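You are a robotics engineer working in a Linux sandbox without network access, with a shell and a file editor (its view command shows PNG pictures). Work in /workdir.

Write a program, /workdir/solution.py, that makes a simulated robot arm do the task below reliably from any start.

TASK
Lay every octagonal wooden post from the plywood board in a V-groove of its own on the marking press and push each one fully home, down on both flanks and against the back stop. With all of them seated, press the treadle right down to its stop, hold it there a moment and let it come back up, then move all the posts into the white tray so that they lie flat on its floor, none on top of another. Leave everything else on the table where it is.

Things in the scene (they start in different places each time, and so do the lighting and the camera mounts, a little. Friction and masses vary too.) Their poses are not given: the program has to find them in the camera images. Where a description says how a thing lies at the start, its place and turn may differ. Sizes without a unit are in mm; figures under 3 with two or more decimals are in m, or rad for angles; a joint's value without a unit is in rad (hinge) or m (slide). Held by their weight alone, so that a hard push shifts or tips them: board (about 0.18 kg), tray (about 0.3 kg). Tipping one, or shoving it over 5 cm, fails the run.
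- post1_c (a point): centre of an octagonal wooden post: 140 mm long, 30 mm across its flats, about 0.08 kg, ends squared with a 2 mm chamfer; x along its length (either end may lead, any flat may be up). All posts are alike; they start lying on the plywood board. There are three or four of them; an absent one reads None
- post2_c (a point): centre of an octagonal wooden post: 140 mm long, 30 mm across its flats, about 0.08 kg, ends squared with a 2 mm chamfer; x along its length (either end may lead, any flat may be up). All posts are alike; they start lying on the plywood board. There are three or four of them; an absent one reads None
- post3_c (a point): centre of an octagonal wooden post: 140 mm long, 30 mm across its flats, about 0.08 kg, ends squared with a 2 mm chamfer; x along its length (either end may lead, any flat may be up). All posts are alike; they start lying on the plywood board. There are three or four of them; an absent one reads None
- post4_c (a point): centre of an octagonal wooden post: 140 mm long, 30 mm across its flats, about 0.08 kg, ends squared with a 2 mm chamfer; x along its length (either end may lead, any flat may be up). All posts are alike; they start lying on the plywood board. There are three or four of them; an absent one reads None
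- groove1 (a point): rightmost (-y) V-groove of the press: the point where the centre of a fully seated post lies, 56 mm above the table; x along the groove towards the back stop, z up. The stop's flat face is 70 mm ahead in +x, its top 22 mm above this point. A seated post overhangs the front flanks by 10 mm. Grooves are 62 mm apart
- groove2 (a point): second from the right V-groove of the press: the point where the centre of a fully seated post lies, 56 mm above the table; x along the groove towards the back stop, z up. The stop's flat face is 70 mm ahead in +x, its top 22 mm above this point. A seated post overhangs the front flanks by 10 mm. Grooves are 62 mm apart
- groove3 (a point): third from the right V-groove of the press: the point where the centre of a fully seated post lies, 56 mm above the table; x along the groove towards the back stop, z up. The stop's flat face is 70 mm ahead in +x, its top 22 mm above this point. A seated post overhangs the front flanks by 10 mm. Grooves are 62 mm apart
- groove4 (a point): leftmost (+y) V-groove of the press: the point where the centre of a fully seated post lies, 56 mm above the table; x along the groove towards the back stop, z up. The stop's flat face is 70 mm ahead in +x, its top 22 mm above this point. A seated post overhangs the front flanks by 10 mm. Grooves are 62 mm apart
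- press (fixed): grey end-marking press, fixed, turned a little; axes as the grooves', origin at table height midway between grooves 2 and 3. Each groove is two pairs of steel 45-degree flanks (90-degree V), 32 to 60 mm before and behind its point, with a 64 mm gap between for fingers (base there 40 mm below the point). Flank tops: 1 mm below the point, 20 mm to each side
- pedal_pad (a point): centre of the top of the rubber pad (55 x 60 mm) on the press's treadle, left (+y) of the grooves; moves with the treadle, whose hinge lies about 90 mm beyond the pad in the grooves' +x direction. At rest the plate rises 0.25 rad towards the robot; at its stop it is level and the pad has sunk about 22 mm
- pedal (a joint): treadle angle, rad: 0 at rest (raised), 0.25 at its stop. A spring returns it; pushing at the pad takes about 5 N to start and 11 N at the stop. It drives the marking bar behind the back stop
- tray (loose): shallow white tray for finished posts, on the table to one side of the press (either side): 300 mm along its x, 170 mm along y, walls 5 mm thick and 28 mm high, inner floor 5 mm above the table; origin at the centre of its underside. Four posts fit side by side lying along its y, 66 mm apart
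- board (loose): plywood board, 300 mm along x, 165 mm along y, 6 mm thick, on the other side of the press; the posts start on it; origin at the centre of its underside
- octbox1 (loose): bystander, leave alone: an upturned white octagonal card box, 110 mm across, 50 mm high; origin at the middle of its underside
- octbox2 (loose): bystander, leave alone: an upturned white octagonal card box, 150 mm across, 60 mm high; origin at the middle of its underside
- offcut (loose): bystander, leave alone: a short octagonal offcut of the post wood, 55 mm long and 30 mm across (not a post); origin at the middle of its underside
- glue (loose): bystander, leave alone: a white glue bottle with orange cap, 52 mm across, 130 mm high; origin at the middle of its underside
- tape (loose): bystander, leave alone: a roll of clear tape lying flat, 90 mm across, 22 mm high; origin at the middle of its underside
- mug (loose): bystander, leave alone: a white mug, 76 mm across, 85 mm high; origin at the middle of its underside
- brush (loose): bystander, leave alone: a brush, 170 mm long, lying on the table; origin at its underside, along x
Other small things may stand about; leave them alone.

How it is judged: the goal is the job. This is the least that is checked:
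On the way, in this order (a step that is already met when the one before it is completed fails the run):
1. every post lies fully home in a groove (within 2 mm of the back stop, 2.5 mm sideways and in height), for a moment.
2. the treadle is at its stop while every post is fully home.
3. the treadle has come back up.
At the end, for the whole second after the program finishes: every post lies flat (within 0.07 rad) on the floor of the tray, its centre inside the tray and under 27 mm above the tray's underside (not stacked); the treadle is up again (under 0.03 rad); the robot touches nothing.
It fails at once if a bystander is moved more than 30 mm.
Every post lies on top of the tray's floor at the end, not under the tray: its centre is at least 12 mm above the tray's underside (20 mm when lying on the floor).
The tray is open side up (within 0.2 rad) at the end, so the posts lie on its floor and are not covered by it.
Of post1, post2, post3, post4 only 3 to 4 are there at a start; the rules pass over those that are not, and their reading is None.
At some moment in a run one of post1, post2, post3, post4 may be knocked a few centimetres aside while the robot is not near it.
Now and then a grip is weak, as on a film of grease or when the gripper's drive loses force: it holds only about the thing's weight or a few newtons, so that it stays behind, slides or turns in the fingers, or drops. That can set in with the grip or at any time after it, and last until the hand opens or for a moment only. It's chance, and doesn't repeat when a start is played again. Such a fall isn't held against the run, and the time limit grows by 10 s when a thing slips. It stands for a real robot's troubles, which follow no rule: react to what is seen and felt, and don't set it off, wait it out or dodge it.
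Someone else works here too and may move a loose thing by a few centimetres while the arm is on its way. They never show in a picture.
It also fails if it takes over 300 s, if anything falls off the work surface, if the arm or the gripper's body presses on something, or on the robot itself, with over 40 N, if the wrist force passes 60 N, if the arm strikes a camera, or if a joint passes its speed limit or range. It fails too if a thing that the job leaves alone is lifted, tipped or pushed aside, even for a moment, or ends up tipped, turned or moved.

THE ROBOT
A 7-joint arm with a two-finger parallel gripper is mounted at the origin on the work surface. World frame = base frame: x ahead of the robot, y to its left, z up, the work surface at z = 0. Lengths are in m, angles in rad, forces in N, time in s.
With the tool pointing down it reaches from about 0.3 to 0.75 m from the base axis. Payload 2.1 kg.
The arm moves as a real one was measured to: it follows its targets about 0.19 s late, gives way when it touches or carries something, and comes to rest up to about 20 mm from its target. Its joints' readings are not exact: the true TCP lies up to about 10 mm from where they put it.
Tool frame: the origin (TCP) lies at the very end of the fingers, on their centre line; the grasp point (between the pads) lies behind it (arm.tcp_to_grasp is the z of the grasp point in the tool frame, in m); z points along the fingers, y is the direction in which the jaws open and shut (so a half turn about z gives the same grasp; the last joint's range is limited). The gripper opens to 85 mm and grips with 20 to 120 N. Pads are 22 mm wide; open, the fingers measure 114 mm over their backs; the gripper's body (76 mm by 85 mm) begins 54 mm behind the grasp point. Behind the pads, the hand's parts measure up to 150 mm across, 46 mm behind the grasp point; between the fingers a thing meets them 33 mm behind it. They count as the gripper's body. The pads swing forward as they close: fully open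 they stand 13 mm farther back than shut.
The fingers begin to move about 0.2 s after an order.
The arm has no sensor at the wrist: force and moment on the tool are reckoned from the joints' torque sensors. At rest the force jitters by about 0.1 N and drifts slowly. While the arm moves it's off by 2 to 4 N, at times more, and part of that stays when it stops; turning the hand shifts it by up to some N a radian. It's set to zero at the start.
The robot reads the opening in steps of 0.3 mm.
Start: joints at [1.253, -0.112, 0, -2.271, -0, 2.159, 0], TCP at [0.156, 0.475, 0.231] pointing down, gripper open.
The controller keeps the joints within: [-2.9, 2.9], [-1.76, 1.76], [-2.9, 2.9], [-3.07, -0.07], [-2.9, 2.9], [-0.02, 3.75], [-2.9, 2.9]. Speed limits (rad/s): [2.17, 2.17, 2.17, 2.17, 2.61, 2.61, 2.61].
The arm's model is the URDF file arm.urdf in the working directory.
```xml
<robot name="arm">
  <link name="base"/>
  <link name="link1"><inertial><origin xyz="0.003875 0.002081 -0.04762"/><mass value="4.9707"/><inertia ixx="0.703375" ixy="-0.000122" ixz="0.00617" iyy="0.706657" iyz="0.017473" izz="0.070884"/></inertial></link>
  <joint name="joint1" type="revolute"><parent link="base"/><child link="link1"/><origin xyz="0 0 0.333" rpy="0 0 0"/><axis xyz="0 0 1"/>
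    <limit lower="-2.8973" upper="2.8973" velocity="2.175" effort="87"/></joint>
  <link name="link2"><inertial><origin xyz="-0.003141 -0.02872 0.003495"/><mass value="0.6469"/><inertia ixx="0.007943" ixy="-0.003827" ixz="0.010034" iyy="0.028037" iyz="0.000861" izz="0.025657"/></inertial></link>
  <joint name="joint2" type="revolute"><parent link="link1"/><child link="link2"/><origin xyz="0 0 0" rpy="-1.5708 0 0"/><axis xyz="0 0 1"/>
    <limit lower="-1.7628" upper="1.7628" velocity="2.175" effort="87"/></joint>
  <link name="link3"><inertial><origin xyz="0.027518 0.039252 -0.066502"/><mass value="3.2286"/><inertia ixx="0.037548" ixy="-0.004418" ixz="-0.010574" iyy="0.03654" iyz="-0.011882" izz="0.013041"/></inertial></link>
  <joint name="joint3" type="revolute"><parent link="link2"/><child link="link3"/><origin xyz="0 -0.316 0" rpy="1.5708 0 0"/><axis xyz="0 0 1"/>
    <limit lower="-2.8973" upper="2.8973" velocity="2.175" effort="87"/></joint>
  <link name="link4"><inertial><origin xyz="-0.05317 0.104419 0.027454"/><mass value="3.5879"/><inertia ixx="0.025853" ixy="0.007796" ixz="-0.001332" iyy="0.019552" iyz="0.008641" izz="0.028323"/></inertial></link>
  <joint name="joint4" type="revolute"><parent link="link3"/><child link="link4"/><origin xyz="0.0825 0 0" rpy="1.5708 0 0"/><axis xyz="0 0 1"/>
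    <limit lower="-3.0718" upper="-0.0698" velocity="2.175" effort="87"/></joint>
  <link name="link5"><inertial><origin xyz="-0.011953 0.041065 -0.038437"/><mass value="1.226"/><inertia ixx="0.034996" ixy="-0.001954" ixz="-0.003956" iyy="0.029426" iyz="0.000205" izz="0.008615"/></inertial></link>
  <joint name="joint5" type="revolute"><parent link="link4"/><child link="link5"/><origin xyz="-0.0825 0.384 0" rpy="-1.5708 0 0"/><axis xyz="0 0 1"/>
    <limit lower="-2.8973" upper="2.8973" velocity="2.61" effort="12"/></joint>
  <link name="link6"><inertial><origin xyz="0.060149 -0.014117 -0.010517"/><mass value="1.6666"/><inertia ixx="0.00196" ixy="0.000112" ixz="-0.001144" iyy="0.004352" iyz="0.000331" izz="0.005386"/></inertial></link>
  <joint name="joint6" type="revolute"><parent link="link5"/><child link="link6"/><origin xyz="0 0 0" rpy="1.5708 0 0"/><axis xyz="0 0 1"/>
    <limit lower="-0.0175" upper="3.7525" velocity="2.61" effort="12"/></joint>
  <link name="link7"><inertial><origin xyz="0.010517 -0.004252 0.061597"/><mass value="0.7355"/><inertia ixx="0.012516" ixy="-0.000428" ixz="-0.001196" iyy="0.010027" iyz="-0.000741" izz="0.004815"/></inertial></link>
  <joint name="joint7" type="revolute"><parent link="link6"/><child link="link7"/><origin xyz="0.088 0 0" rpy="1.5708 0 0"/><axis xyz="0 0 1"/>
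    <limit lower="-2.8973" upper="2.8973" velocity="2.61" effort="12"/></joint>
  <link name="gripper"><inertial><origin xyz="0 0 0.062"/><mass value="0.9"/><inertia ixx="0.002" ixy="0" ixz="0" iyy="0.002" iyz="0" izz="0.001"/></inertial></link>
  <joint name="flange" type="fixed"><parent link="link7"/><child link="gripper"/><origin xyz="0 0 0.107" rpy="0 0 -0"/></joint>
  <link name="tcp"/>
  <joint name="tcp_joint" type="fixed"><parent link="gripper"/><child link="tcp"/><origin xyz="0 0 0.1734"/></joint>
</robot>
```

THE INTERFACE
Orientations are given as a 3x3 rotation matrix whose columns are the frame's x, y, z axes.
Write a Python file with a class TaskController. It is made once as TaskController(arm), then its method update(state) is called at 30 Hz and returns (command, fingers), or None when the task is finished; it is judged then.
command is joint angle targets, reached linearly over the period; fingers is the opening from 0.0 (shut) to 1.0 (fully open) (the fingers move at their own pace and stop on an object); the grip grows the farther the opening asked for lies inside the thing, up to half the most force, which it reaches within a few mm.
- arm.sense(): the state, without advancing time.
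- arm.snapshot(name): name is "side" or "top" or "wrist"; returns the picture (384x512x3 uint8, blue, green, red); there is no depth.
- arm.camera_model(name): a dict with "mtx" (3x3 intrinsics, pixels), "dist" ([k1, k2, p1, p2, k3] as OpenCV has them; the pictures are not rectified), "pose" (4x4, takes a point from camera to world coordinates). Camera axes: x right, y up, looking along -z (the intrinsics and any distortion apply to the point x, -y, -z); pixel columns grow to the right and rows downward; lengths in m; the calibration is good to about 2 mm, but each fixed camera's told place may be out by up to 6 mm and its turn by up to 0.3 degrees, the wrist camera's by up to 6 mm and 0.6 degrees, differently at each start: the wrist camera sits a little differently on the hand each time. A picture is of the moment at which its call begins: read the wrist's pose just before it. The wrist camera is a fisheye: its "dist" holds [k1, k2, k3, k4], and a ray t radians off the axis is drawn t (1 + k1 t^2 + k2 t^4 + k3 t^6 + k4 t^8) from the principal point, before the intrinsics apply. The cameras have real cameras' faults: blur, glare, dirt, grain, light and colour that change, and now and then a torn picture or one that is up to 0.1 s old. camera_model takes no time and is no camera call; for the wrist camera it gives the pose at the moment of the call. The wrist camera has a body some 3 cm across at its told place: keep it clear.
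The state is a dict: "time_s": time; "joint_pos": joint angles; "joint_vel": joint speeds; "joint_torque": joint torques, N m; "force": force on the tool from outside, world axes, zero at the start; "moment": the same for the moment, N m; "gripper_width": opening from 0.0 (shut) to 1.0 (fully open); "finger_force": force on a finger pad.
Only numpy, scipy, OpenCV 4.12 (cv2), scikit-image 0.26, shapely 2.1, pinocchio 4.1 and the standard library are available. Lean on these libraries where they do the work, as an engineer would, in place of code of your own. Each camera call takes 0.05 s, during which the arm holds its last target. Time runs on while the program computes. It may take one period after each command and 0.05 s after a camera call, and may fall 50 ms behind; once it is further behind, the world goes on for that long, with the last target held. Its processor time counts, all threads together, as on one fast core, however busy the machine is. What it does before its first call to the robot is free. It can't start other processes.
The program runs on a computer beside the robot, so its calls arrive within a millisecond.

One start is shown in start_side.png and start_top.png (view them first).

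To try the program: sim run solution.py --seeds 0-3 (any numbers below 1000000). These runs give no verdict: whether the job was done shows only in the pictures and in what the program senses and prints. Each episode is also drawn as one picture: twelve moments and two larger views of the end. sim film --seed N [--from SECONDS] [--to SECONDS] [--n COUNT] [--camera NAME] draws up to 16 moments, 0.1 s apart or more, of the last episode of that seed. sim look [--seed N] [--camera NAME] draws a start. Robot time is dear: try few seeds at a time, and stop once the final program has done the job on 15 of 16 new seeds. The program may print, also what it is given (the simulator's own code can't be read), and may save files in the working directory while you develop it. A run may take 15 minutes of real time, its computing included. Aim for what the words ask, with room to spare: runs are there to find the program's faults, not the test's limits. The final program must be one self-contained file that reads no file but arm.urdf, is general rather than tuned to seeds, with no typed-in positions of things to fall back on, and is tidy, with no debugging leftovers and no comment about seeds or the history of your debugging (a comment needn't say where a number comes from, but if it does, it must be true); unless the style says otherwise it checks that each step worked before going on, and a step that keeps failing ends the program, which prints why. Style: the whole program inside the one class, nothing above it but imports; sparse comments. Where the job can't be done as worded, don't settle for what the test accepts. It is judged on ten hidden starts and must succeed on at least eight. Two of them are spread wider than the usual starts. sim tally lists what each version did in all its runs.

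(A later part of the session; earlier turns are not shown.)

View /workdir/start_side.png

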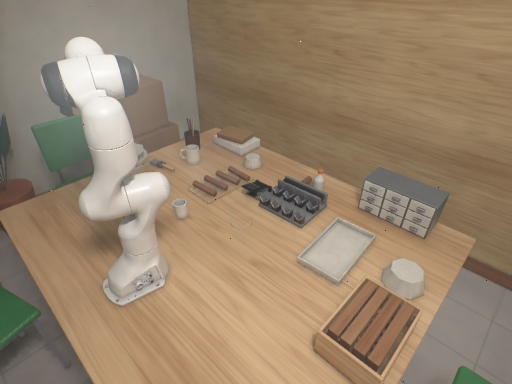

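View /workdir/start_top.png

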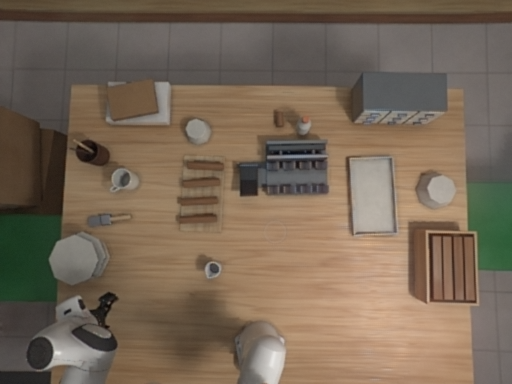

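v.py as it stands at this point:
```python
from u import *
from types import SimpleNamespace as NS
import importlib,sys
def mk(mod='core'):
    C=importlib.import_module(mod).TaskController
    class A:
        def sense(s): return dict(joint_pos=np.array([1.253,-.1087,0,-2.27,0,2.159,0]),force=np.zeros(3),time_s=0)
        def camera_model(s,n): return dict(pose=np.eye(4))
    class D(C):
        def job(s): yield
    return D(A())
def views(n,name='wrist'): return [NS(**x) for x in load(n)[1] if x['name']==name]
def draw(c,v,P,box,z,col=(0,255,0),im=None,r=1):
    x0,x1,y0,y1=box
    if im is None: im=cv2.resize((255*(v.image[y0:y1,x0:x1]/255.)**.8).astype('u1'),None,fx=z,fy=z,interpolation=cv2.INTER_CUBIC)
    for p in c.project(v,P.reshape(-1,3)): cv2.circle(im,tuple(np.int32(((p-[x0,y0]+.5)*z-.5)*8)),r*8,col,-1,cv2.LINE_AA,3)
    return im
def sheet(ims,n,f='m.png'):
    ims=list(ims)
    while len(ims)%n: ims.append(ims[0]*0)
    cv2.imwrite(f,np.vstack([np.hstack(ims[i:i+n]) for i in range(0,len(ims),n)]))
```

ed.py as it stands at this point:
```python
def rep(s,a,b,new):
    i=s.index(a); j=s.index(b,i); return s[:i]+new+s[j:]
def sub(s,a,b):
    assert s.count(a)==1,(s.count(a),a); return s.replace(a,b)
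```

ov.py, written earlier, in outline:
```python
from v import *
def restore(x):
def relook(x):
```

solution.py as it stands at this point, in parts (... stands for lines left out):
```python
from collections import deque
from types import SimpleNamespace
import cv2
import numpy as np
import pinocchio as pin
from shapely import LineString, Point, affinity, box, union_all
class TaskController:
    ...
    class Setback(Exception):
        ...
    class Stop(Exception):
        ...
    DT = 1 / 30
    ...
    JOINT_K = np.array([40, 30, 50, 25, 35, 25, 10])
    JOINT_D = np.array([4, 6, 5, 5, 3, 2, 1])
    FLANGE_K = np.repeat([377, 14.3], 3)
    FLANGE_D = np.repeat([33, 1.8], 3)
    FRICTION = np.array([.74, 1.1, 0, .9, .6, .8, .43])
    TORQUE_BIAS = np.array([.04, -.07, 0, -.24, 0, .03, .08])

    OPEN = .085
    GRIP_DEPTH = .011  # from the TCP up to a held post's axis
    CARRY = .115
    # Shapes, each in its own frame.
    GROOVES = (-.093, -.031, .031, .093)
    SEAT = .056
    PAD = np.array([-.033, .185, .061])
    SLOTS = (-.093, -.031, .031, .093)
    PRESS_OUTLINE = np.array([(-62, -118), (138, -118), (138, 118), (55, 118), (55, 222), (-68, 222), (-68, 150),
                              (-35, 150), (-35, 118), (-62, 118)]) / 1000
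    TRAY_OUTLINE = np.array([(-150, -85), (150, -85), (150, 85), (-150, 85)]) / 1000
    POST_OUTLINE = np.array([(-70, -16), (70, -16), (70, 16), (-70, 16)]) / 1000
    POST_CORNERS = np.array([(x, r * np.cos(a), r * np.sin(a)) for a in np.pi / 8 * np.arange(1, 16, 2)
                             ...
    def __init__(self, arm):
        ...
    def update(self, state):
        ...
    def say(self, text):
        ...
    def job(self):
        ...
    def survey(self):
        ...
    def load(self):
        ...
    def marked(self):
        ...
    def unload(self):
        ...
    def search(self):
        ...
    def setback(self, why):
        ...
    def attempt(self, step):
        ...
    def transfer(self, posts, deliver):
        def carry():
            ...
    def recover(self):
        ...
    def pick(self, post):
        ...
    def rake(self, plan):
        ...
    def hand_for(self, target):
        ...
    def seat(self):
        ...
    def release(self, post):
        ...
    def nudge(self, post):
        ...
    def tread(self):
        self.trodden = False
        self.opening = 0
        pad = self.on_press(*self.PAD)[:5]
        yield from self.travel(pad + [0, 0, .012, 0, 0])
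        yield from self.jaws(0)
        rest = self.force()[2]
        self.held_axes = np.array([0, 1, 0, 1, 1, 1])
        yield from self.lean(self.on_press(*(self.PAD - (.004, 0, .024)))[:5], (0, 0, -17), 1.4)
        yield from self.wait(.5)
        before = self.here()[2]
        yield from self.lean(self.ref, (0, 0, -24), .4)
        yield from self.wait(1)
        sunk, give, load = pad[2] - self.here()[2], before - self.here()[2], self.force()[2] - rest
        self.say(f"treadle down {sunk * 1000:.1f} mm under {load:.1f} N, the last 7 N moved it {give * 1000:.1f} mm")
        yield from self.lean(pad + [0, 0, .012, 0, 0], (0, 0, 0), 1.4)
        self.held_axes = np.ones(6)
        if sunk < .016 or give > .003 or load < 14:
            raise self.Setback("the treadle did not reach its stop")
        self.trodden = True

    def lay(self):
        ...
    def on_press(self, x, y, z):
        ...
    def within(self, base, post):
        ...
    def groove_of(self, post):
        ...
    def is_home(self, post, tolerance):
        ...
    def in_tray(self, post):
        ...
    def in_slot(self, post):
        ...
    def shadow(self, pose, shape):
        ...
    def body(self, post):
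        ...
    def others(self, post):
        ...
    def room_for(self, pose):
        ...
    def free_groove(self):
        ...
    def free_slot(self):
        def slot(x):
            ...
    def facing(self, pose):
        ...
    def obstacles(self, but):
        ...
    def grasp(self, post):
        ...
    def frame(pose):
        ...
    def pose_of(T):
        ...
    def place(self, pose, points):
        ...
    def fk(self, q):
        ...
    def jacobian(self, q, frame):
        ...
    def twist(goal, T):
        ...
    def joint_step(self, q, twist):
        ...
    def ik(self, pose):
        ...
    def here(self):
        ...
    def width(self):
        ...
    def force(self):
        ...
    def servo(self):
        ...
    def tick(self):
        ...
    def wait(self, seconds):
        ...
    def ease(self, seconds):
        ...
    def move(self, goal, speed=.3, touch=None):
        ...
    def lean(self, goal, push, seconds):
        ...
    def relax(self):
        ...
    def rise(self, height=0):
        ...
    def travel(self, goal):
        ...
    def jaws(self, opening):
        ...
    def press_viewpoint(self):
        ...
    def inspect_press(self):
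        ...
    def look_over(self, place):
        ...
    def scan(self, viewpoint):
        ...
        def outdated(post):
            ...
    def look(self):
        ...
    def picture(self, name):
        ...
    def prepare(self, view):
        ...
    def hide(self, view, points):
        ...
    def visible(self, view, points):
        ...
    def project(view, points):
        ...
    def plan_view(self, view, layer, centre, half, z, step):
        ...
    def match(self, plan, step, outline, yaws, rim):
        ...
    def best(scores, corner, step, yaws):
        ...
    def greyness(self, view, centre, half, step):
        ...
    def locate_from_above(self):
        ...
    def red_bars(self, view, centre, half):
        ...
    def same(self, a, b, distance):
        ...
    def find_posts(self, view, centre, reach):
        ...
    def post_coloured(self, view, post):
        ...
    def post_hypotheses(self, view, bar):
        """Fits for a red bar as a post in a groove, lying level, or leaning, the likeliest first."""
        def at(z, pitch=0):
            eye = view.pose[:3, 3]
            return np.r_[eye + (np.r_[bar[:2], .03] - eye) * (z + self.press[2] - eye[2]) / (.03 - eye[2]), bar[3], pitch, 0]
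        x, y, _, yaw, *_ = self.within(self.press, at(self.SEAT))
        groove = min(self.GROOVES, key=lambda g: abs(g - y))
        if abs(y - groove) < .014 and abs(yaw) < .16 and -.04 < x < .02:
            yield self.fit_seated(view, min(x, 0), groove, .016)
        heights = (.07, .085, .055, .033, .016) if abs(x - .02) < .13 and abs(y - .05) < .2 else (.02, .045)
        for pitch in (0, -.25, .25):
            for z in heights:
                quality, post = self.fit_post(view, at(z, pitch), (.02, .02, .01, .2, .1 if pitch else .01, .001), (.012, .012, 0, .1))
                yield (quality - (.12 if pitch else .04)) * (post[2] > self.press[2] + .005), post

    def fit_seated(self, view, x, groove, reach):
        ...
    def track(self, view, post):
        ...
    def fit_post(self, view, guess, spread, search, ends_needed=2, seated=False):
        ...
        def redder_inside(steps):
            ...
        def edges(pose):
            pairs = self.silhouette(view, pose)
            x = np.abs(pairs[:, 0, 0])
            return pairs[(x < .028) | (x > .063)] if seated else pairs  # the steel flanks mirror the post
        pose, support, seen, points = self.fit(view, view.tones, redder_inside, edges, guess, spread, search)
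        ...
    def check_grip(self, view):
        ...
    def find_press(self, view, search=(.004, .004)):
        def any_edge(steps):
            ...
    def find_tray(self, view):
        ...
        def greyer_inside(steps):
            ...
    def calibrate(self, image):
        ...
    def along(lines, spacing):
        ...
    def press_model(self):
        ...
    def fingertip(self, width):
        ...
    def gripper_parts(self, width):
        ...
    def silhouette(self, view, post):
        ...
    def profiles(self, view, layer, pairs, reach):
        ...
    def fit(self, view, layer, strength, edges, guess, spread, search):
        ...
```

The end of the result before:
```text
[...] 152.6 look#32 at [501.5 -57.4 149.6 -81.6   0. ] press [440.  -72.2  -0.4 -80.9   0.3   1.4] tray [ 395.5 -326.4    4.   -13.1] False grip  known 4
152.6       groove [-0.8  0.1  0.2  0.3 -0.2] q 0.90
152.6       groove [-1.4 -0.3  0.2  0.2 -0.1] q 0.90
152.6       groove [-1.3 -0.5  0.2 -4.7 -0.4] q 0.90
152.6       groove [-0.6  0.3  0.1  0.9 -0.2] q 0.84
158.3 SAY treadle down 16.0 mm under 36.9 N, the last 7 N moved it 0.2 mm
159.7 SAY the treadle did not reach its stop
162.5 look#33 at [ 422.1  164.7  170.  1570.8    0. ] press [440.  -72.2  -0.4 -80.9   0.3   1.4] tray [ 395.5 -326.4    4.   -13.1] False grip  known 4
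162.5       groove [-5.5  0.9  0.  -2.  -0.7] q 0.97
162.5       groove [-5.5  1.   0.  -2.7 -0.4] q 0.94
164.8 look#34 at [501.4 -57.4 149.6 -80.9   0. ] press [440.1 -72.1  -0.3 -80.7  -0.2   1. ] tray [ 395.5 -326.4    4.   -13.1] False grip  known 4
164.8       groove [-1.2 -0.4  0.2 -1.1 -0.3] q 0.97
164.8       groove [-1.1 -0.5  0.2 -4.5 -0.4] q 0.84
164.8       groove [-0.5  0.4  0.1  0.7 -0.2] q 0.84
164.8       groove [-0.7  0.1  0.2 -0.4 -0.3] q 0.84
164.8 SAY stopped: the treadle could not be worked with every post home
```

```bash
cd /workdir; cut -c1-150 d/d_1.txt | sed -n 1,110p; python3 - <<'E'
from v import *
c=mk('solution'); log,sh=load('d_0')
for l in log:
    st=l[0]
    if 79.5<st['time_s']<85.3 and int(st['time_s']*30)%4==0: print('%.2f'%st['time_s'],c.pose_of(c.fk(st['joint_pos']))[:5]*1000,l[3][2]*1000,st['force'],l[6][2])
E
python3 ov.py d_0 16,18,19,6,24,3 n
```

View /workdir/m.png

```text
  3.4 mount [-1.5  2.7  4.7]
  6.1 look#3 at [ 503.   331.   170.  1570.8    0. ] press [ 576.1 -127.1    1.7 -173.3    0.4   -5.8] tray [ 515. -370.    0.  -60.] False grip  know
  6.1       loose [ 397.1  273.8   22.6 1642.    -0.4] q 0.96
  6.1       loose [ 613.1  278.7   27.1 1605.3   -0.9] q 0.96
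  6.1       loose [ 539.4  272.3   25.3 1590.9   -0.8] q 0.96
  6.1       loose [ 473.5  265.1   24.1 1475.3   -0.1] q 0.96
  6.1 SAY 4 posts found
  8.5 look#4 at [ 613.1  278.8   63.1 1605.3   -0.9] press [ 576.1 -127.1    1.7 -173.3    0.4   -5.8] tray [ 515. -370.    0.  -60.] False grip  know
  8.5       loose [ 613.3  280.7   25.9 1607.1   -0.6]
 14.1 look#6 at [ 554.8 -217.2   98.5 -178.8    0. ] press [ 577.8 -127.7   -0.3 -169.5   -0.5   -0.6] tray [ 515. -370.    0.  -60.] False grip [-0.7
 21.0 look#7 at [ 539.4  272.3   61.3 1590.9   -0.8] press [ 577.8 -127.7   -0.3 -169.5   -0.5   -0.6] tray [ 515. -370.    0.  -60.] False grip  know
 21.0       loose [ 539.3  273.3   24.2 1591.7   -1.7]
 26.4 look#9 at [ 567.6 -157.2   95.7 -173.7    0. ] press [ 576.8 -127.2    0.1 -169.5    0.7   -0. ] tray [ 515. -370.    0.  -60.] False grip [-0.7
 33.3 look#10 at [ 397.1  273.8   58.6 1642.    -0.4] press [ 576.8 -127.2    0.1 -169.5    0.7   -0. ] tray [ 515. -370.    0.  -60.] False grip  kno
 33.3       loose [ 395.6  271.8   23.  1641.9   -4.5]
 38.6 look#12 at [ 575.   -95.3   95.6 -173.7    0. ] press [ 575.1 -127.1    1.7 -172.5   -0.6   -2.6] tray [ 515. -370.    0.  -60.] False grip [ 2.
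 45.3 look#13 at [ 473.5  265.1   60.1 1475.3   -0.1] press [ 575.1 -127.1    1.7 -172.5   -0.6   -2.6] tray [ 515. -370.    0.  -60.] False grip  kno
 45.3       loose [ 473.3  264.4   23.6 1475.1   -2.8]
 50.5 look#15 at [ 584.4  -33.9   97.2 -177.2    0. ] press [ 574.  -126.3    3.3 -173.3   -0.9   -5.2] tray [ 515. -370.    0.  -60.] False grip [ 0.
 55.6 look#16 at [ 636.5 -116.1  153.2 -173.3    0. ] press [ 576.4 -126.8    1.  -171.5    0.5   -3.9] tray [ 515. -370.    0.  -60.] False grip  kno
 55.6       loose [ 561.3 -214.6   64.9 2967.2   -0.1] q 0.96
 55.6       groove [-1.3  0.1  0.1 -0.6 -0.2] q 0.90
 55.6       groove [-1.   0.3  0.1 -1.  -0.2] q 0.88
 55.6       loose [ 593.1  -35.4   64.8 2972.8    0.1] q 0.88
 57.9 look#17 at [ 561.2 -215.2  100.9 -174.4    0.1] press [ 577.7 -127.7    0.3 -170.6   -0.5   -2.4] tray [ 515. -370.    0.  -60.] False grip  kno
 57.9       loose [ 561.6 -218.2   64.6 3006.2   -0.3]
 61.4 look#19 at [ 555.9 -219.4   96.7 -158.7   -0. ] press [ 578.  -127.4   -0.4 -170.1    0.3   -0.6] tray [ 515. -370.    0.  -60.] False grip [ -0
 67.0 look#20 at [ 593.1  -35.4  100.8 -168.8   -0.1] press [ 574.  -126.2    3.4 -172.7   -1.7   -6. ] tray [ 515. -370.    0.  -60.] False grip  kno
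 67.0       groove [ 0.4  0.5  0.2  2.  -0.5]
 70.6 look#22 at [ 583.7  -32.9   98.2 -174.2    0. ] press [ 573.7 -126.3    3.8 -173.9   -1.7   -6.5] tray [ 515. -370.    0.  -60.] False grip [ 0.
 75.7 look#23 at [ 636.2 -116.   153.8 -173.9    0. ] press [ 576.4 -126.8    1.  -171.5    0.6   -4.1] tray [ 515. -370.    0.  -60.] False grip  kno
 75.7       groove [-1.1  0.2  0.1 -0.9 -0.2] q 1.00
 75.7       loose [ 561.7 -214.    66.  2964.6   -0.4] q 0.93
 75.7       groove [-1.3  0.2  0.2 -1.2 -0.3] q 0.90
 75.7       loose [ 593.2  -35.4   64.8 2974.1   -0.2] q 0.88
 78.0 look#24 at [ 561.6 -214.8  102.  -177.     0.4] press [ 577.7 -127.8    0.3 -169.8    0.2   -2.8] tray [ 515. -370.    0.  -60.] False grip  kno
 78.0       loose [ 561.9 -218.1   66.1 2929.5   -2.1]
 81.5 look#26 at [ 556.1 -219.1   96.8 -178.9    0. ] press [ 578.1 -127.3   -0.6 -168.4   -0.3   -0.5] tray [ 515. -370.    0.  -60.] False grip [-0.
 87.4 look#27 at [ 593.2  -35.4  100.8 -167.5    0.2] press [ 574.  -126.2    3.3 -172.6   -1.5   -5.4] tray [ 515. -370.    0.  -60.] False grip  kno
 87.4       groove [ 0.3  0.6  0.1  2.8 -0.5]
 91.0 look#29 at [ 583.5  -32.9   98.  -172.6    0. ] press [ 573.8 -126.4    4.1 -172.5   -1.7   -7.3] tray [ 515. -370.    0.  -60.] False grip [ 0.
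 96.0 look#30 at [ 636.2 -115.8  154.1 -172.5    0. ] press [ 576.4 -126.8    0.9 -171.7    0.4   -3.9] tray [ 515. -370.    0.  -60.] False grip  kno
 96.0       groove [-1.   0.2  0.1 -0.2 -0.2] q 0.96
 96.0       loose [ 561.8 -214.1   65.8 2963.8   -0.7] q 0.90
 96.0       loose [ 593.2  -35.4   64.8 2972.6   -0.3] q 0.87
 96.0       loose [ 572.3 -154.2   66.5 2960.1    0.2] q 0.82
 98.2 look#31 at [ 572.2 -154.6  102.5 -181.5   -0.2] press [ 576.7 -127.2    1.  -170.8    0.1   -2.4] tray [ 515. -370.    0.  -60.] False grip  kno
 98.2       loose [ 571.2 -156.4   66.3 2981.9    0.5]
101.6 look#33 at [ 564.8 -157.5   97.3 -172.9    0. ] press [ 576.7 -127.1    0.8 -169.5    0.5   -1.6] tray [ 515. -370.    0.  -60.] False grip [ 0.
106.8 look#34 at [ 561.6 -215.   101.8 -177.8    0.7] press [ 577.5 -127.7    0.3 -171.3   -0.    -2.3] tray [ 515. -370.    0.  -60.] False grip  kno
106.8       loose [ 562.1 -217.4   65.4 2960.    -1.6]
109.0 SAY the post slipped from the fingers
111.0 look#35 at [ 640.1 -117.9  150.3 -171.3    0. ] press [ 576.5 -126.8    1.  -171.3    0.8   -3.9] tray [ 515. -370.    0.  -60.] False grip  kno
111.0       loose [ 561.9 -214.2   65.4 2967.7   -0.2] q 0.96
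111.0       loose [ 593.1  -35.    64.  2973.4   -0.3] q 0.91
111.0       groove [-1.6  0.1  0.2 -2.  -0.3] q 0.87
111.0       loose [ 583.1  -94.3   67.5 2967.8   -0.8] q 0.86
113.0 look#36 at [ 583.   -94.5  103.5 -173.8    0.8] press [ 575.6 -127.1    1.6 -175.7   -0.5   -3. ] tray [ 515. -370.    0.  -60.] False grip  kno
113.0       loose [ 581.1  -93.9   67.9 2960.8   -1.3]
116.5 look#38 at [ 574.6  -96.6   97.6 -181.6    0. ] press [ 575.3 -127.     1.  -178.6    0.1   -1.4] tray [ 515. -370.    0.  -60.] False grip [ 0.
121.9 look#39 at [ 561.8 -214.9  101.4 -173.9    0.2] press [ 577.7 -127.7    0.2 -171.    -0.6   -2.3] tray [ 515. -370.    0.  -60.] False grip  kno
121.9       loose [ 561.9 -218.1   65.  2999.4   -0.9]
125.4 look#41 at [ 555.7 -219.3   96.6 -164.1   -0. ] press [ 577.9 -127.3   -0.4 -169.2    0.2   -0.4] tray [ 515. -370.    0.  -60.] False grip [  0
131.0 look#42 at [ 593.1  -35.   100.  -168.2    0.3] press [ 574.1 -126.1    3.2 -172.    -1.5   -5. ] tray [ 515. -370.    0.  -60.] False grip  kno
131.0       groove [ 0.4  0.3  0.1  1.6 -0.4]
134.6 look#44 at [ 583.5  -32.9   98.  -171.6   -0. ] press [ 573.7 -126.4    3.9 -173.2   -1.7   -6.2] tray [ 515. -370.    0.  -60.] False grip [ 0.
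139.7 look#45 at [ 636.2 -116.1  153.9 -173.2    0. ] press [ 576.4 -126.8    0.9 -171.6    0.6   -3.8] tray [ 515. -370.    0.  -60.] False grip  kno
139.7       groove [-0.1  3.2  6.7 -2.9 -0.9] q 0.96
139.7       groove [-1.   0.4  0.1 -0.8 -0.2] q 0.88
139.7       groove [-1.3  0.1  0.2 -0.3 -0.3] q 0.87
139.7       groove [-0.5  0.5  0.1 -0.1 -0.1] q 0.86
139.7 SAY nudge [ -0.1 -89.8  62.7  -2.9  -0.9   3.8]
145.2 SAY nudge [-1.  31.4 56.1 -0.8 -0.2 -0. ]
150.1 SAY nudge [ -1.3 -30.9  56.2  -0.3  -0.3   0. ]
156.0 look#46 at [ 639.1 -116.8  150.8 -171.6    0. ] press [ 576.4 -126.8    0.7 -173.6    1.    -4.9] tray [ 515. -370.    0.  -60.] False grip  kno
156.0       loose [ 593.2  -35.2   64.3 2973.2    0.4] q 0.95
156.0       loose [ 561.7 -214.1   65.4 2966.3   -0.8] q 0.93
156.0       loose [ 582.4  -94.    63.7 2942.4    0. ] q 0.85
156.0       loose [ 572.5 -154.1   66.4 2962.    -0.3] q 0.85
158.2 look#47 at [ 572.5 -154.2  102.4 -179.6    0.3] press [ 577.  -127.3   -0.  -178.9    0.1   -1.1] tray [ 515. -370.    0.  -60.] False grip  kno
158.2       loose [ 571.6 -156.1   66.2 2964.9    0.2]
161.7 look#49 at [ 565.  -157.7   96.1 -185.2    0. ] press [ 577.1 -127.1   -0.3 -177.8   -0.1   -0.2] tray [ 515. -370.    0.  -60.] False grip [ 0.
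167.0 look#50 at [ 561.5 -215.   101.4 -175.3    0.8] press [ 577.8 -127.8    0.3 -171.9    0.2   -3.2] tray [ 515. -370.    0.  -60.] False grip  kno
167.0       loose [ 562.  -217.7   65.  2965.6   -2.3]
170.5 look#52 at [ 555.9 -219.3   96.7 -176.3    0. ] press [ 578.1 -127.5   -0.5 -168.6   -0.1   -0.6] tray [ 515. -370.    0.  -60.] False grip [-0.
176.1 look#53 at [ 593.3  -34.8  100.3 -168.4   -0.4] press [ 574.  -126.1    3.2 -172.7   -1.5   -5.5] tray [ 515. -370.    0.  -60.] False grip  kno
176.1       groove [ 0.5  0.3  0.1  1.2 -0.5]
179.7 look#55 at [ 583.5  -32.9   97.9 -174.8    0. ] press [ 573.7 -126.3    3.8 -172.7   -1.6   -5.9] tray [ 515. -370.    0.  -60.] False grip [ 0.
184.7 look#56 at [ 636.2 -116.   153.8 -172.7    0. ] press [ 576.4 -126.8    0.8 -171.8    0.6   -4. ] tray [ 515. -370.    0.  -60.] False grip  kno
184.7       groove [-0.1  3.1  6.8 -2.5 -0.9] q 0.96
184.7       groove [-1.1  0.2  0.2 -0.7 -0.2] q 0.88
184.7       groove [-1.4  0.1  0.2 -0.4 -0.2] q 0.84
184.7       groove [-0.5  0.4  0.2  0.6 -0.2] q 0.83
184.7 SAY nudge [ -0.1 -89.9  62.8  -2.5  -0.9   4. ]
190.2 SAY nudge [-1.1 31.2 56.2 -0.7 -0.2 -0. ]
195.1 SAY nudge [ -1.4 -30.9  56.2  -0.4  -0.2   0. ]
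201.1 look#57 at [ 639.2 -116.7  150.7 -171.8    0. ] press [ 576.4 -126.7    0.7 -173.5    0.9   -4.7] tray [ 515. -370.    0.  -60.] False grip  kno
201.1       loose [ 561.5 -214.5   64.6 2967.1   -0.3] q 0.96
201.1       groove [-0.8  0.4  0.1  1.5 -0.2] q 0.91
201.1       groove [  0.1   2.5   6.4 -21.4  -1.1] q 0.89
201.1       loose [ 572.4 -154.4   65.5 2960.8   -0.1] q 0.88
203.2 look#58 at [ 572.4 -154.4  101.5 -180.8    0.1] press [ 576.8 -127.4    0.9 -173.5    0.1   -2.6] tray [ 515. -370.    0.  -60.] False grip  kno
203.2       loose [ 571.5 -156.2   65.2 2970.8   -0.1]
206.7 look#60 at [ 565.  -157.6   97.  -175.3    0. ] press [ 577.  -126.6   -0.1 -169.9    0.3    0.6] tray [ 515. -370.    0.  -60.] False grip [ 0.
211.9 look#61 at [ 561.3 -215.2  100.6 -174.5    0.3] press [ 577.7 -127.7    0.  -171.1    0.3   -2.5] tray [ 515. -370.    0.  -60.] False grip  kno
211.9       loose [ 561.8 -218.6   64.6 2937.3    1. ]
215.4 look#63 at [ 555.9 -219.    96.4 -184.5    0. ] press [ 577.9 -127.5   -0.6 -170.4    0.7   -0.6] tray [ 515. -370.    0.  -60.] False grip [ 0.
220.8 look#64 at [ 582.4  -93.8   99.  -194.9   -0.4] press [ 575.5 -126.9    1.7 -173.6   -1.    -3.7] tray [ 515. -370.    0.  -60.] False grip  kno
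220.8       groove [ 0.2  0.2  0.2  3.5 -0.8]
224.4 look#66 at [ 574.8  -94.8   96.7 -176.    -0. ] press [ 575.1 -127.4    2.2 -180.3   -1.    -4.1] tray [ 515. -370.    0.  -60.] False grip [ 0.
79.60 [424.0663 109.9554 116.165  -81.0599  -0.7042] 114.45694892640442 [-4.5783  0.4974 -0.4431] 0.0
79.63 [422.9916 112.24   115.7349 -80.7398  -0.7228] 114.44912850035723 [-3.0216  1.3966  0.6152] 0.0
79.87 [420.7457 115.91   113.3608 -79.3617  -0.4519] 98.47060256604422 [-3.7454  1.2163  3.0015] 0.0
80.00 [420.6309 115.8675 100.4035 -79.369   -0.7262] 80.33101038234692 [-3.9354  1.176   1.1822] 0.0
80.03 [420.7193 115.8843  95.76   -79.3629  -0.9507] 77.14841555295918 [-3.7315  0.4456  1.9532] 0.0
80.27 [421.6592 116.1215  73.6325 -79.3324  -1.5481] 72.84136155249709 [-3.043   0.4611  0.2728] 0.0
80.40 [421.2182 115.996   72.077  -79.3271   0.2487] 72.83667441754078 [-2.7479  0.5728  0.2776] -0.002213400207291641
80.43 [421.1291 115.9688  71.9149 -79.3378   0.592 ] 72.80521309841933 [-2.7864  0.1381  0.5769] -0.017070341796150485
80.67 [421.0179 115.9366  71.4878 -79.3366   1.0495] 70.34011726779096 [-3.185   0.4317  0.2652] -1.1811596358660081
80.80 [420.6784 115.8413  69.4084 -79.3329   1.9967] 66.50882406649674 [-3.2858  1.2429  1.5779] -2.9904067014993014
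80.83 [420.5421 115.8043  68.4867 -79.3776   2.1755] 65.28591155202716 [-5.0708  1.515   6.7815] -3.5679012345679006
81.07 [418.7772 115.8269  63.1446 -79.9505   3.2031] 54.841613021965784 [-4.4322  1.716   8.695 ] -8.5
81.20 [416.8898 115.9508  56.1489 -79.8243   3.781 ] 48.56692760649112 [-4.8365  0.7023 10.9335] -11.463087286528907
81.23 [416.4298 115.9869  54.0632 -79.766    4.0888] 47.10453488921125 [-4.8134  2.0051 10.8749] -12.153671273065967
81.47 [414.9862 116.1604  45.2843 -79.5974   3.0224] 39.34310877614058 [-7.0278  0.8257 25.0243] -15.818840364134001
81.60 [414.9389 116.1475  45.1798 -79.7264   2.488 ] 37.34594635380259 [-8.3118  0.8704 28.2069] -16.761958017198896
81.63 [414.9342 116.1484  45.1509 -79.7677   2.3004] 37.11010876222067 [-8.636   0.7398 29.4389] -16.873327324667056
81.87 [414.9138 116.1408  45.0938 -79.9426   1.9777] 36.84186449143448 [-9.2464  0.801  32.0241] -17.0
82.00 [414.9138 116.142   45.0883 -79.937    1.855 ] 36.84186449143448 [-9.3429  0.775  32.1312] -17.0
82.03 [414.9158 116.1407  45.0914 -79.9437   1.7928] 36.84186449143448 [-9.3959  0.8203 32.1523] -17.0
82.27 [414.9165 116.1445  45.0958 -79.9316   1.1083] 36.84186449143448 [-9.4152  0.7993 32.0742] -17.0
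82.40 [414.9083 116.1398  45.0939 -79.9397   0.7259] 36.84186449143448 [-9.4114  0.6711 31.7806] -18.469135802469136
82.43 [414.9015 116.1386  45.0897 -79.9219   0.6484] 36.84186449143448 [-9.4517  0.8187 31.7816] -19.426335841049383
82.67 [414.7456 116.0902  44.9198 -79.9437   0.225 ] 36.84186449143448 [-9.3542  0.9036 37.4032] -24.0
82.80 [414.7181 116.09    44.8846 -79.9341   0.1133] 36.84186449143448 [-9.2124  0.8642 38.7788] -24.0
82.83 [414.7164 116.0901  44.8829 -79.9306   0.1195] 36.84186449143448 [-9.3225  0.8655 38.7534] -24.0
83.07 [414.721  116.0899  44.8862 -79.9263   0.0829] 36.84186449143448 [-9.1428  0.9043 38.6694] -24.0
83.20 [414.7195 116.086   44.8883 -79.9392  -0.0054] 36.84186449143448 [-9.0231  0.9276 38.5539] -24.0
83.23 [414.7187 116.0894  44.8878 -79.9306  -0.0366] 36.84186449143448 [-8.9413  0.9557 38.5082] -24.0
83.47 [414.7145 116.0905  44.8877 -79.9289  -0.228 ] 36.84186449143448 [-9.0916  0.9585 38.1811] -24.0
83.60 [414.7166 116.0878  44.8904 -79.929   -0.3177] 36.84186449143448 [-9.0242  1.0943 38.086 ] -24.0
83.63 [414.7099 116.0889  44.8839 -79.9304  -0.3239] 36.84186449143448 [-9.0586  1.0277 38.0412] -24.0
83.87 [414.7179 116.089   44.913  -79.9332  -0.4489] 37.67936097211964 [-8.6043  1.0203 36.7665] -23.44166121258999
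84.00 [414.6637 116.0715  45.0898 -79.9326  -0.7252] 40.130792052459284 [-4.3706  1.6298 27.0613] -21.80735099352342
84.03 [414.6752 116.075   45.1045 -79.9432  -0.7552] 41.03464553896111 [-4.2078  1.6829 27.0271] -21.204773584198822
84.27 [414.8764 116.0837  45.3983 -80.0445  -1.3875] 50.0854469468727 [-3.6895  2.8629 16.1313] -15.170821681442256
84.40 [415.076  116.0606  45.9474 -80.2173   0.589 ] 56.44630556990106 [-3.7327  3.196  11.383 ] -10.930190022235001
84.43 [415.1744 116.0539  46.4715 -80.303    1.6494] 58.036470643835614 [-4.058   3.432  10.6098] -9.870065162443337
84.67 [417.3002 115.8719  57.6062 -81.8367   4.2001] 67.63217628133006 [-5.6119  3.804   6.5192] -3.472838698161489
84.80 [419.902  115.6785  66.7429 -82.6195  -2.0588] 71.01019246107323 [-5.219   2.2947  5.824 ] -1.2207964494511643
84.83 [420.6258 115.6222  68.845  -82.7727  -4.1182] 71.56360162594704 [-4.1672  2.3391  0.597 ] -0.8518518518518476
85.07 [422.0402 112.3348  72.6736 -84.844   -6.2995] 72.84136155249709 [-2.8818  1.4807 -0.1671] 0.0
85.20 [422.1747 111.9741  72.7537 -84.965   -6.04  ] 77.14841555295918 [-3.1036  1.8205 -0.4027] 0.0
85.23 [422.2683 111.9993  72.9303 -84.9614  -6.032 ] 80.33101038234692 [-3.1243  1.6852 -0.6483] 0.0
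```

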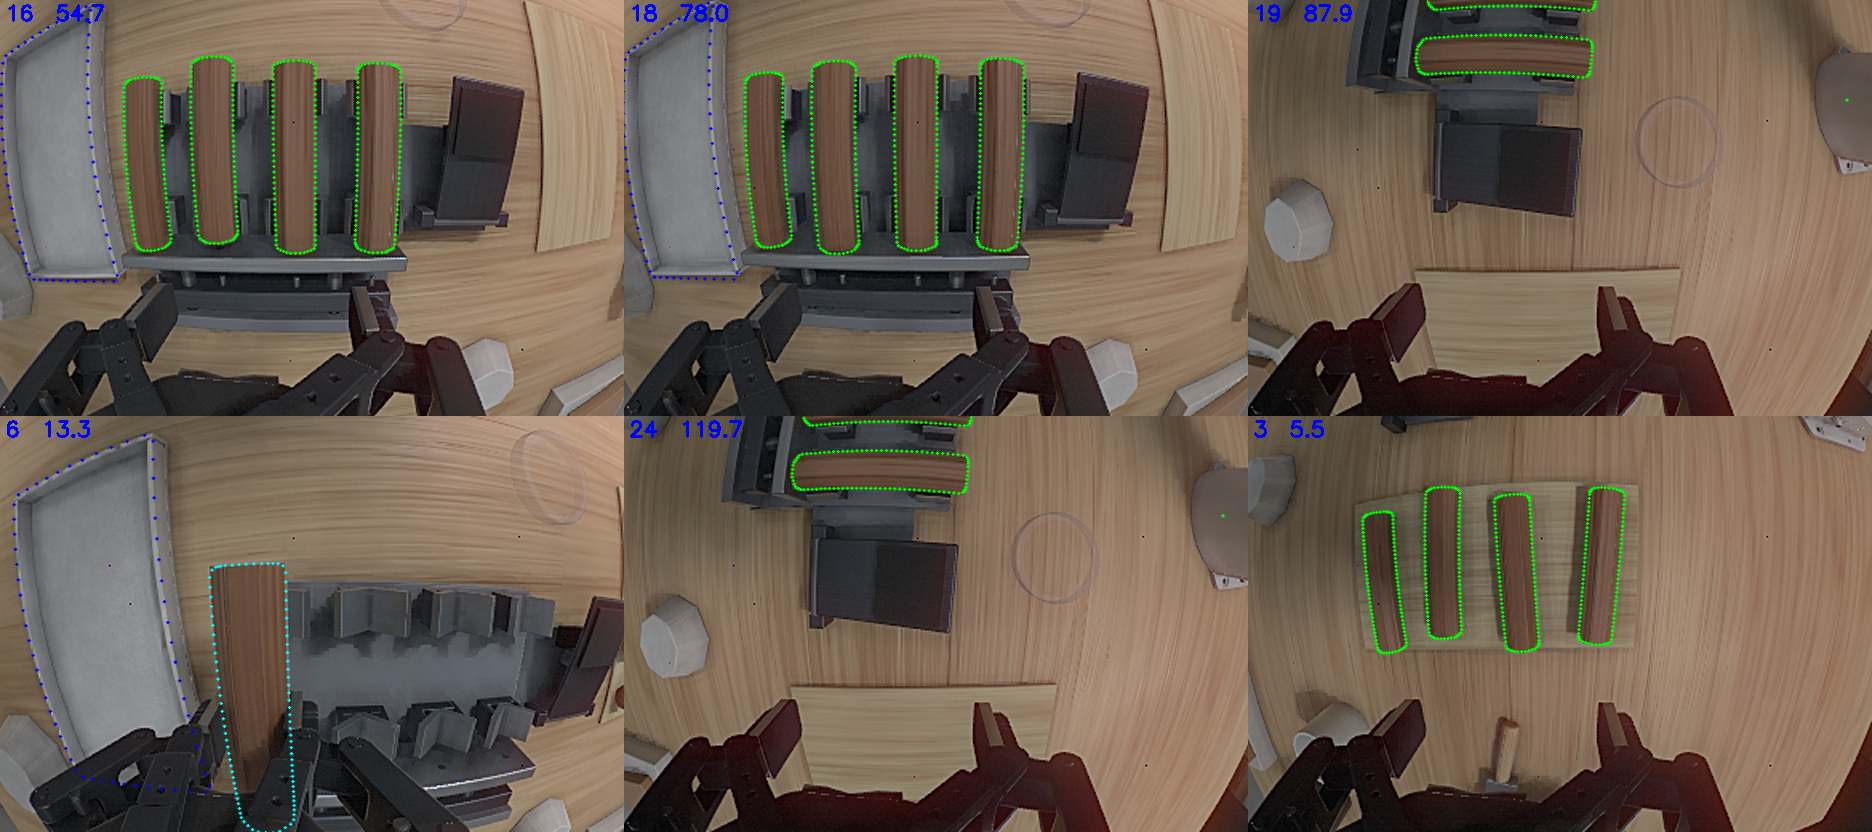

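```bash
cd /workdir; python3 - <<'E'
from ed import *
s=open('solution.py').read()
s=sub(s,'''            x = np.abs(pairs[:, 0, 0])
            return pairs[(x < .028) | (x > .063)] if seated else pairs  # the steel flanks mirror the post
''','''            x = pairs[:, 0, 0]
            return pairs[(np.abs(x) < .028) | (x < -.063)] if seated else pairs  # the flanks and the stop mirror the post
''')
s=sub(s,"            yield self.fit_seated(view, min(x, 0), groove, .016)\n","            quality, post = self.fit_seated(view, min(x, 0), groove, .016)\n            yield quality + .15 * (quality > .68), post\n")
s=sub(s,".185, .061]",".185, .0675]")
s=sub(s,"self.PAD - (.004, 0, .024)))[:5], (0, 0, -17), 1.4)","self.PAD - (.004, 0, .022)))[:5], (0, 0, -16), 1.4)")
s=sub(s,"(0, 0, -24), .4","(0, 0, -23), .4")
open('solution.py','w').write(s)
E
cat > t1.py <<'E'
from ov import *
np.set_printoptions(precision=1,suppress=True)
ims=[]
for n in ('d_0','d_1'):
  sh=load(n)[1]
  for i,x in list(enumerate(sh))[:40]:
    if 'scan' in x and np.linalg.norm(x['hand'][:2,3]-x['press'][:2])<.1:
        v=restore(x); c.find_press(v); R=[c.fit_seated(v,0,g,.012) for g in c.GROOVES]
        print(n,i,np.array([c.within(c.press,p)[0]*1000 for q,p in R]),np.array([q*10 for q,p in R]))
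  box=(150,330,70,120); im=draw(c,v,c.place(c.press,c.press_edges[:,0]),box,10,(0,0,255),r=2)
  for g in c.GROOVES: p=c.on_press(0,g,.056); draw(c,v,c.place(p,c.silhouette(v,p)[:,0]),box,10,im=im,r=2)
  ims.append(im)
sheet(ims,1)
E
python3 t1.py
```

View /workdir/m.png

```text
d_0 16 [-1.3 -9.  -1.1 -0.7] [10. 10. 10. 10.]
d_0 17 [-1.9 -1.8 -1.5 -1.1] [10. 10. 10. 10.]
d_0 18 [-2.  -1.7 -1.4 -1.1] [10. 10. 10. 10.]
d_0 20 [-1.9 -1.7 -1.4 -1.2] [10. 10. 10. 10.]
d_0 21 [-1.8 -1.7 -1.3 -1.2] [10. 10. 10. 10.]
d_0 22 [-2.2 -1.8 -1.4 -1.1] [10. 10. 10. 10.]
d_0 23 [-2.  -1.7 -1.5 -1.2] [10. 10. 10. 10.]
d_0 25 [-1.9 -1.6 -1.3 -1. ] [10. 10. 10. 10.]
d_0 26 [-2.3 -1.9 -1.5 -1.2] [10. 10. 10. 10.]
d_0 30 [-1.7 -1.4 -1.1 -0.8] [10. 10. 10. 10.]
d_0 31 [-2.  -1.7 -1.4 -1. ] [10. 10. 10. 10.]
d_0 32 [-2.  -1.7 -1.3 -0.9] [10. 10. 10. 10.]
d_0 34 [-1.9 -1.5 -1.2 -1. ] [10. 10. 10. 10.]
d_1 16 [-1.8 -1.7 -1.3 -0.9] [10.  10.  10.   9.7]
d_1 23 [-1.8 -1.7 -1.3 -0.8] [10.  10.  10.   9.9]
d_1 30 [-1.6 -1.8 -1.3 -0.9] [10.  10.  10.   9.6]
d_1 35 [-1.8 -1.9 -1.7 -1. ] [10.  10.   8.5  9.4]
```

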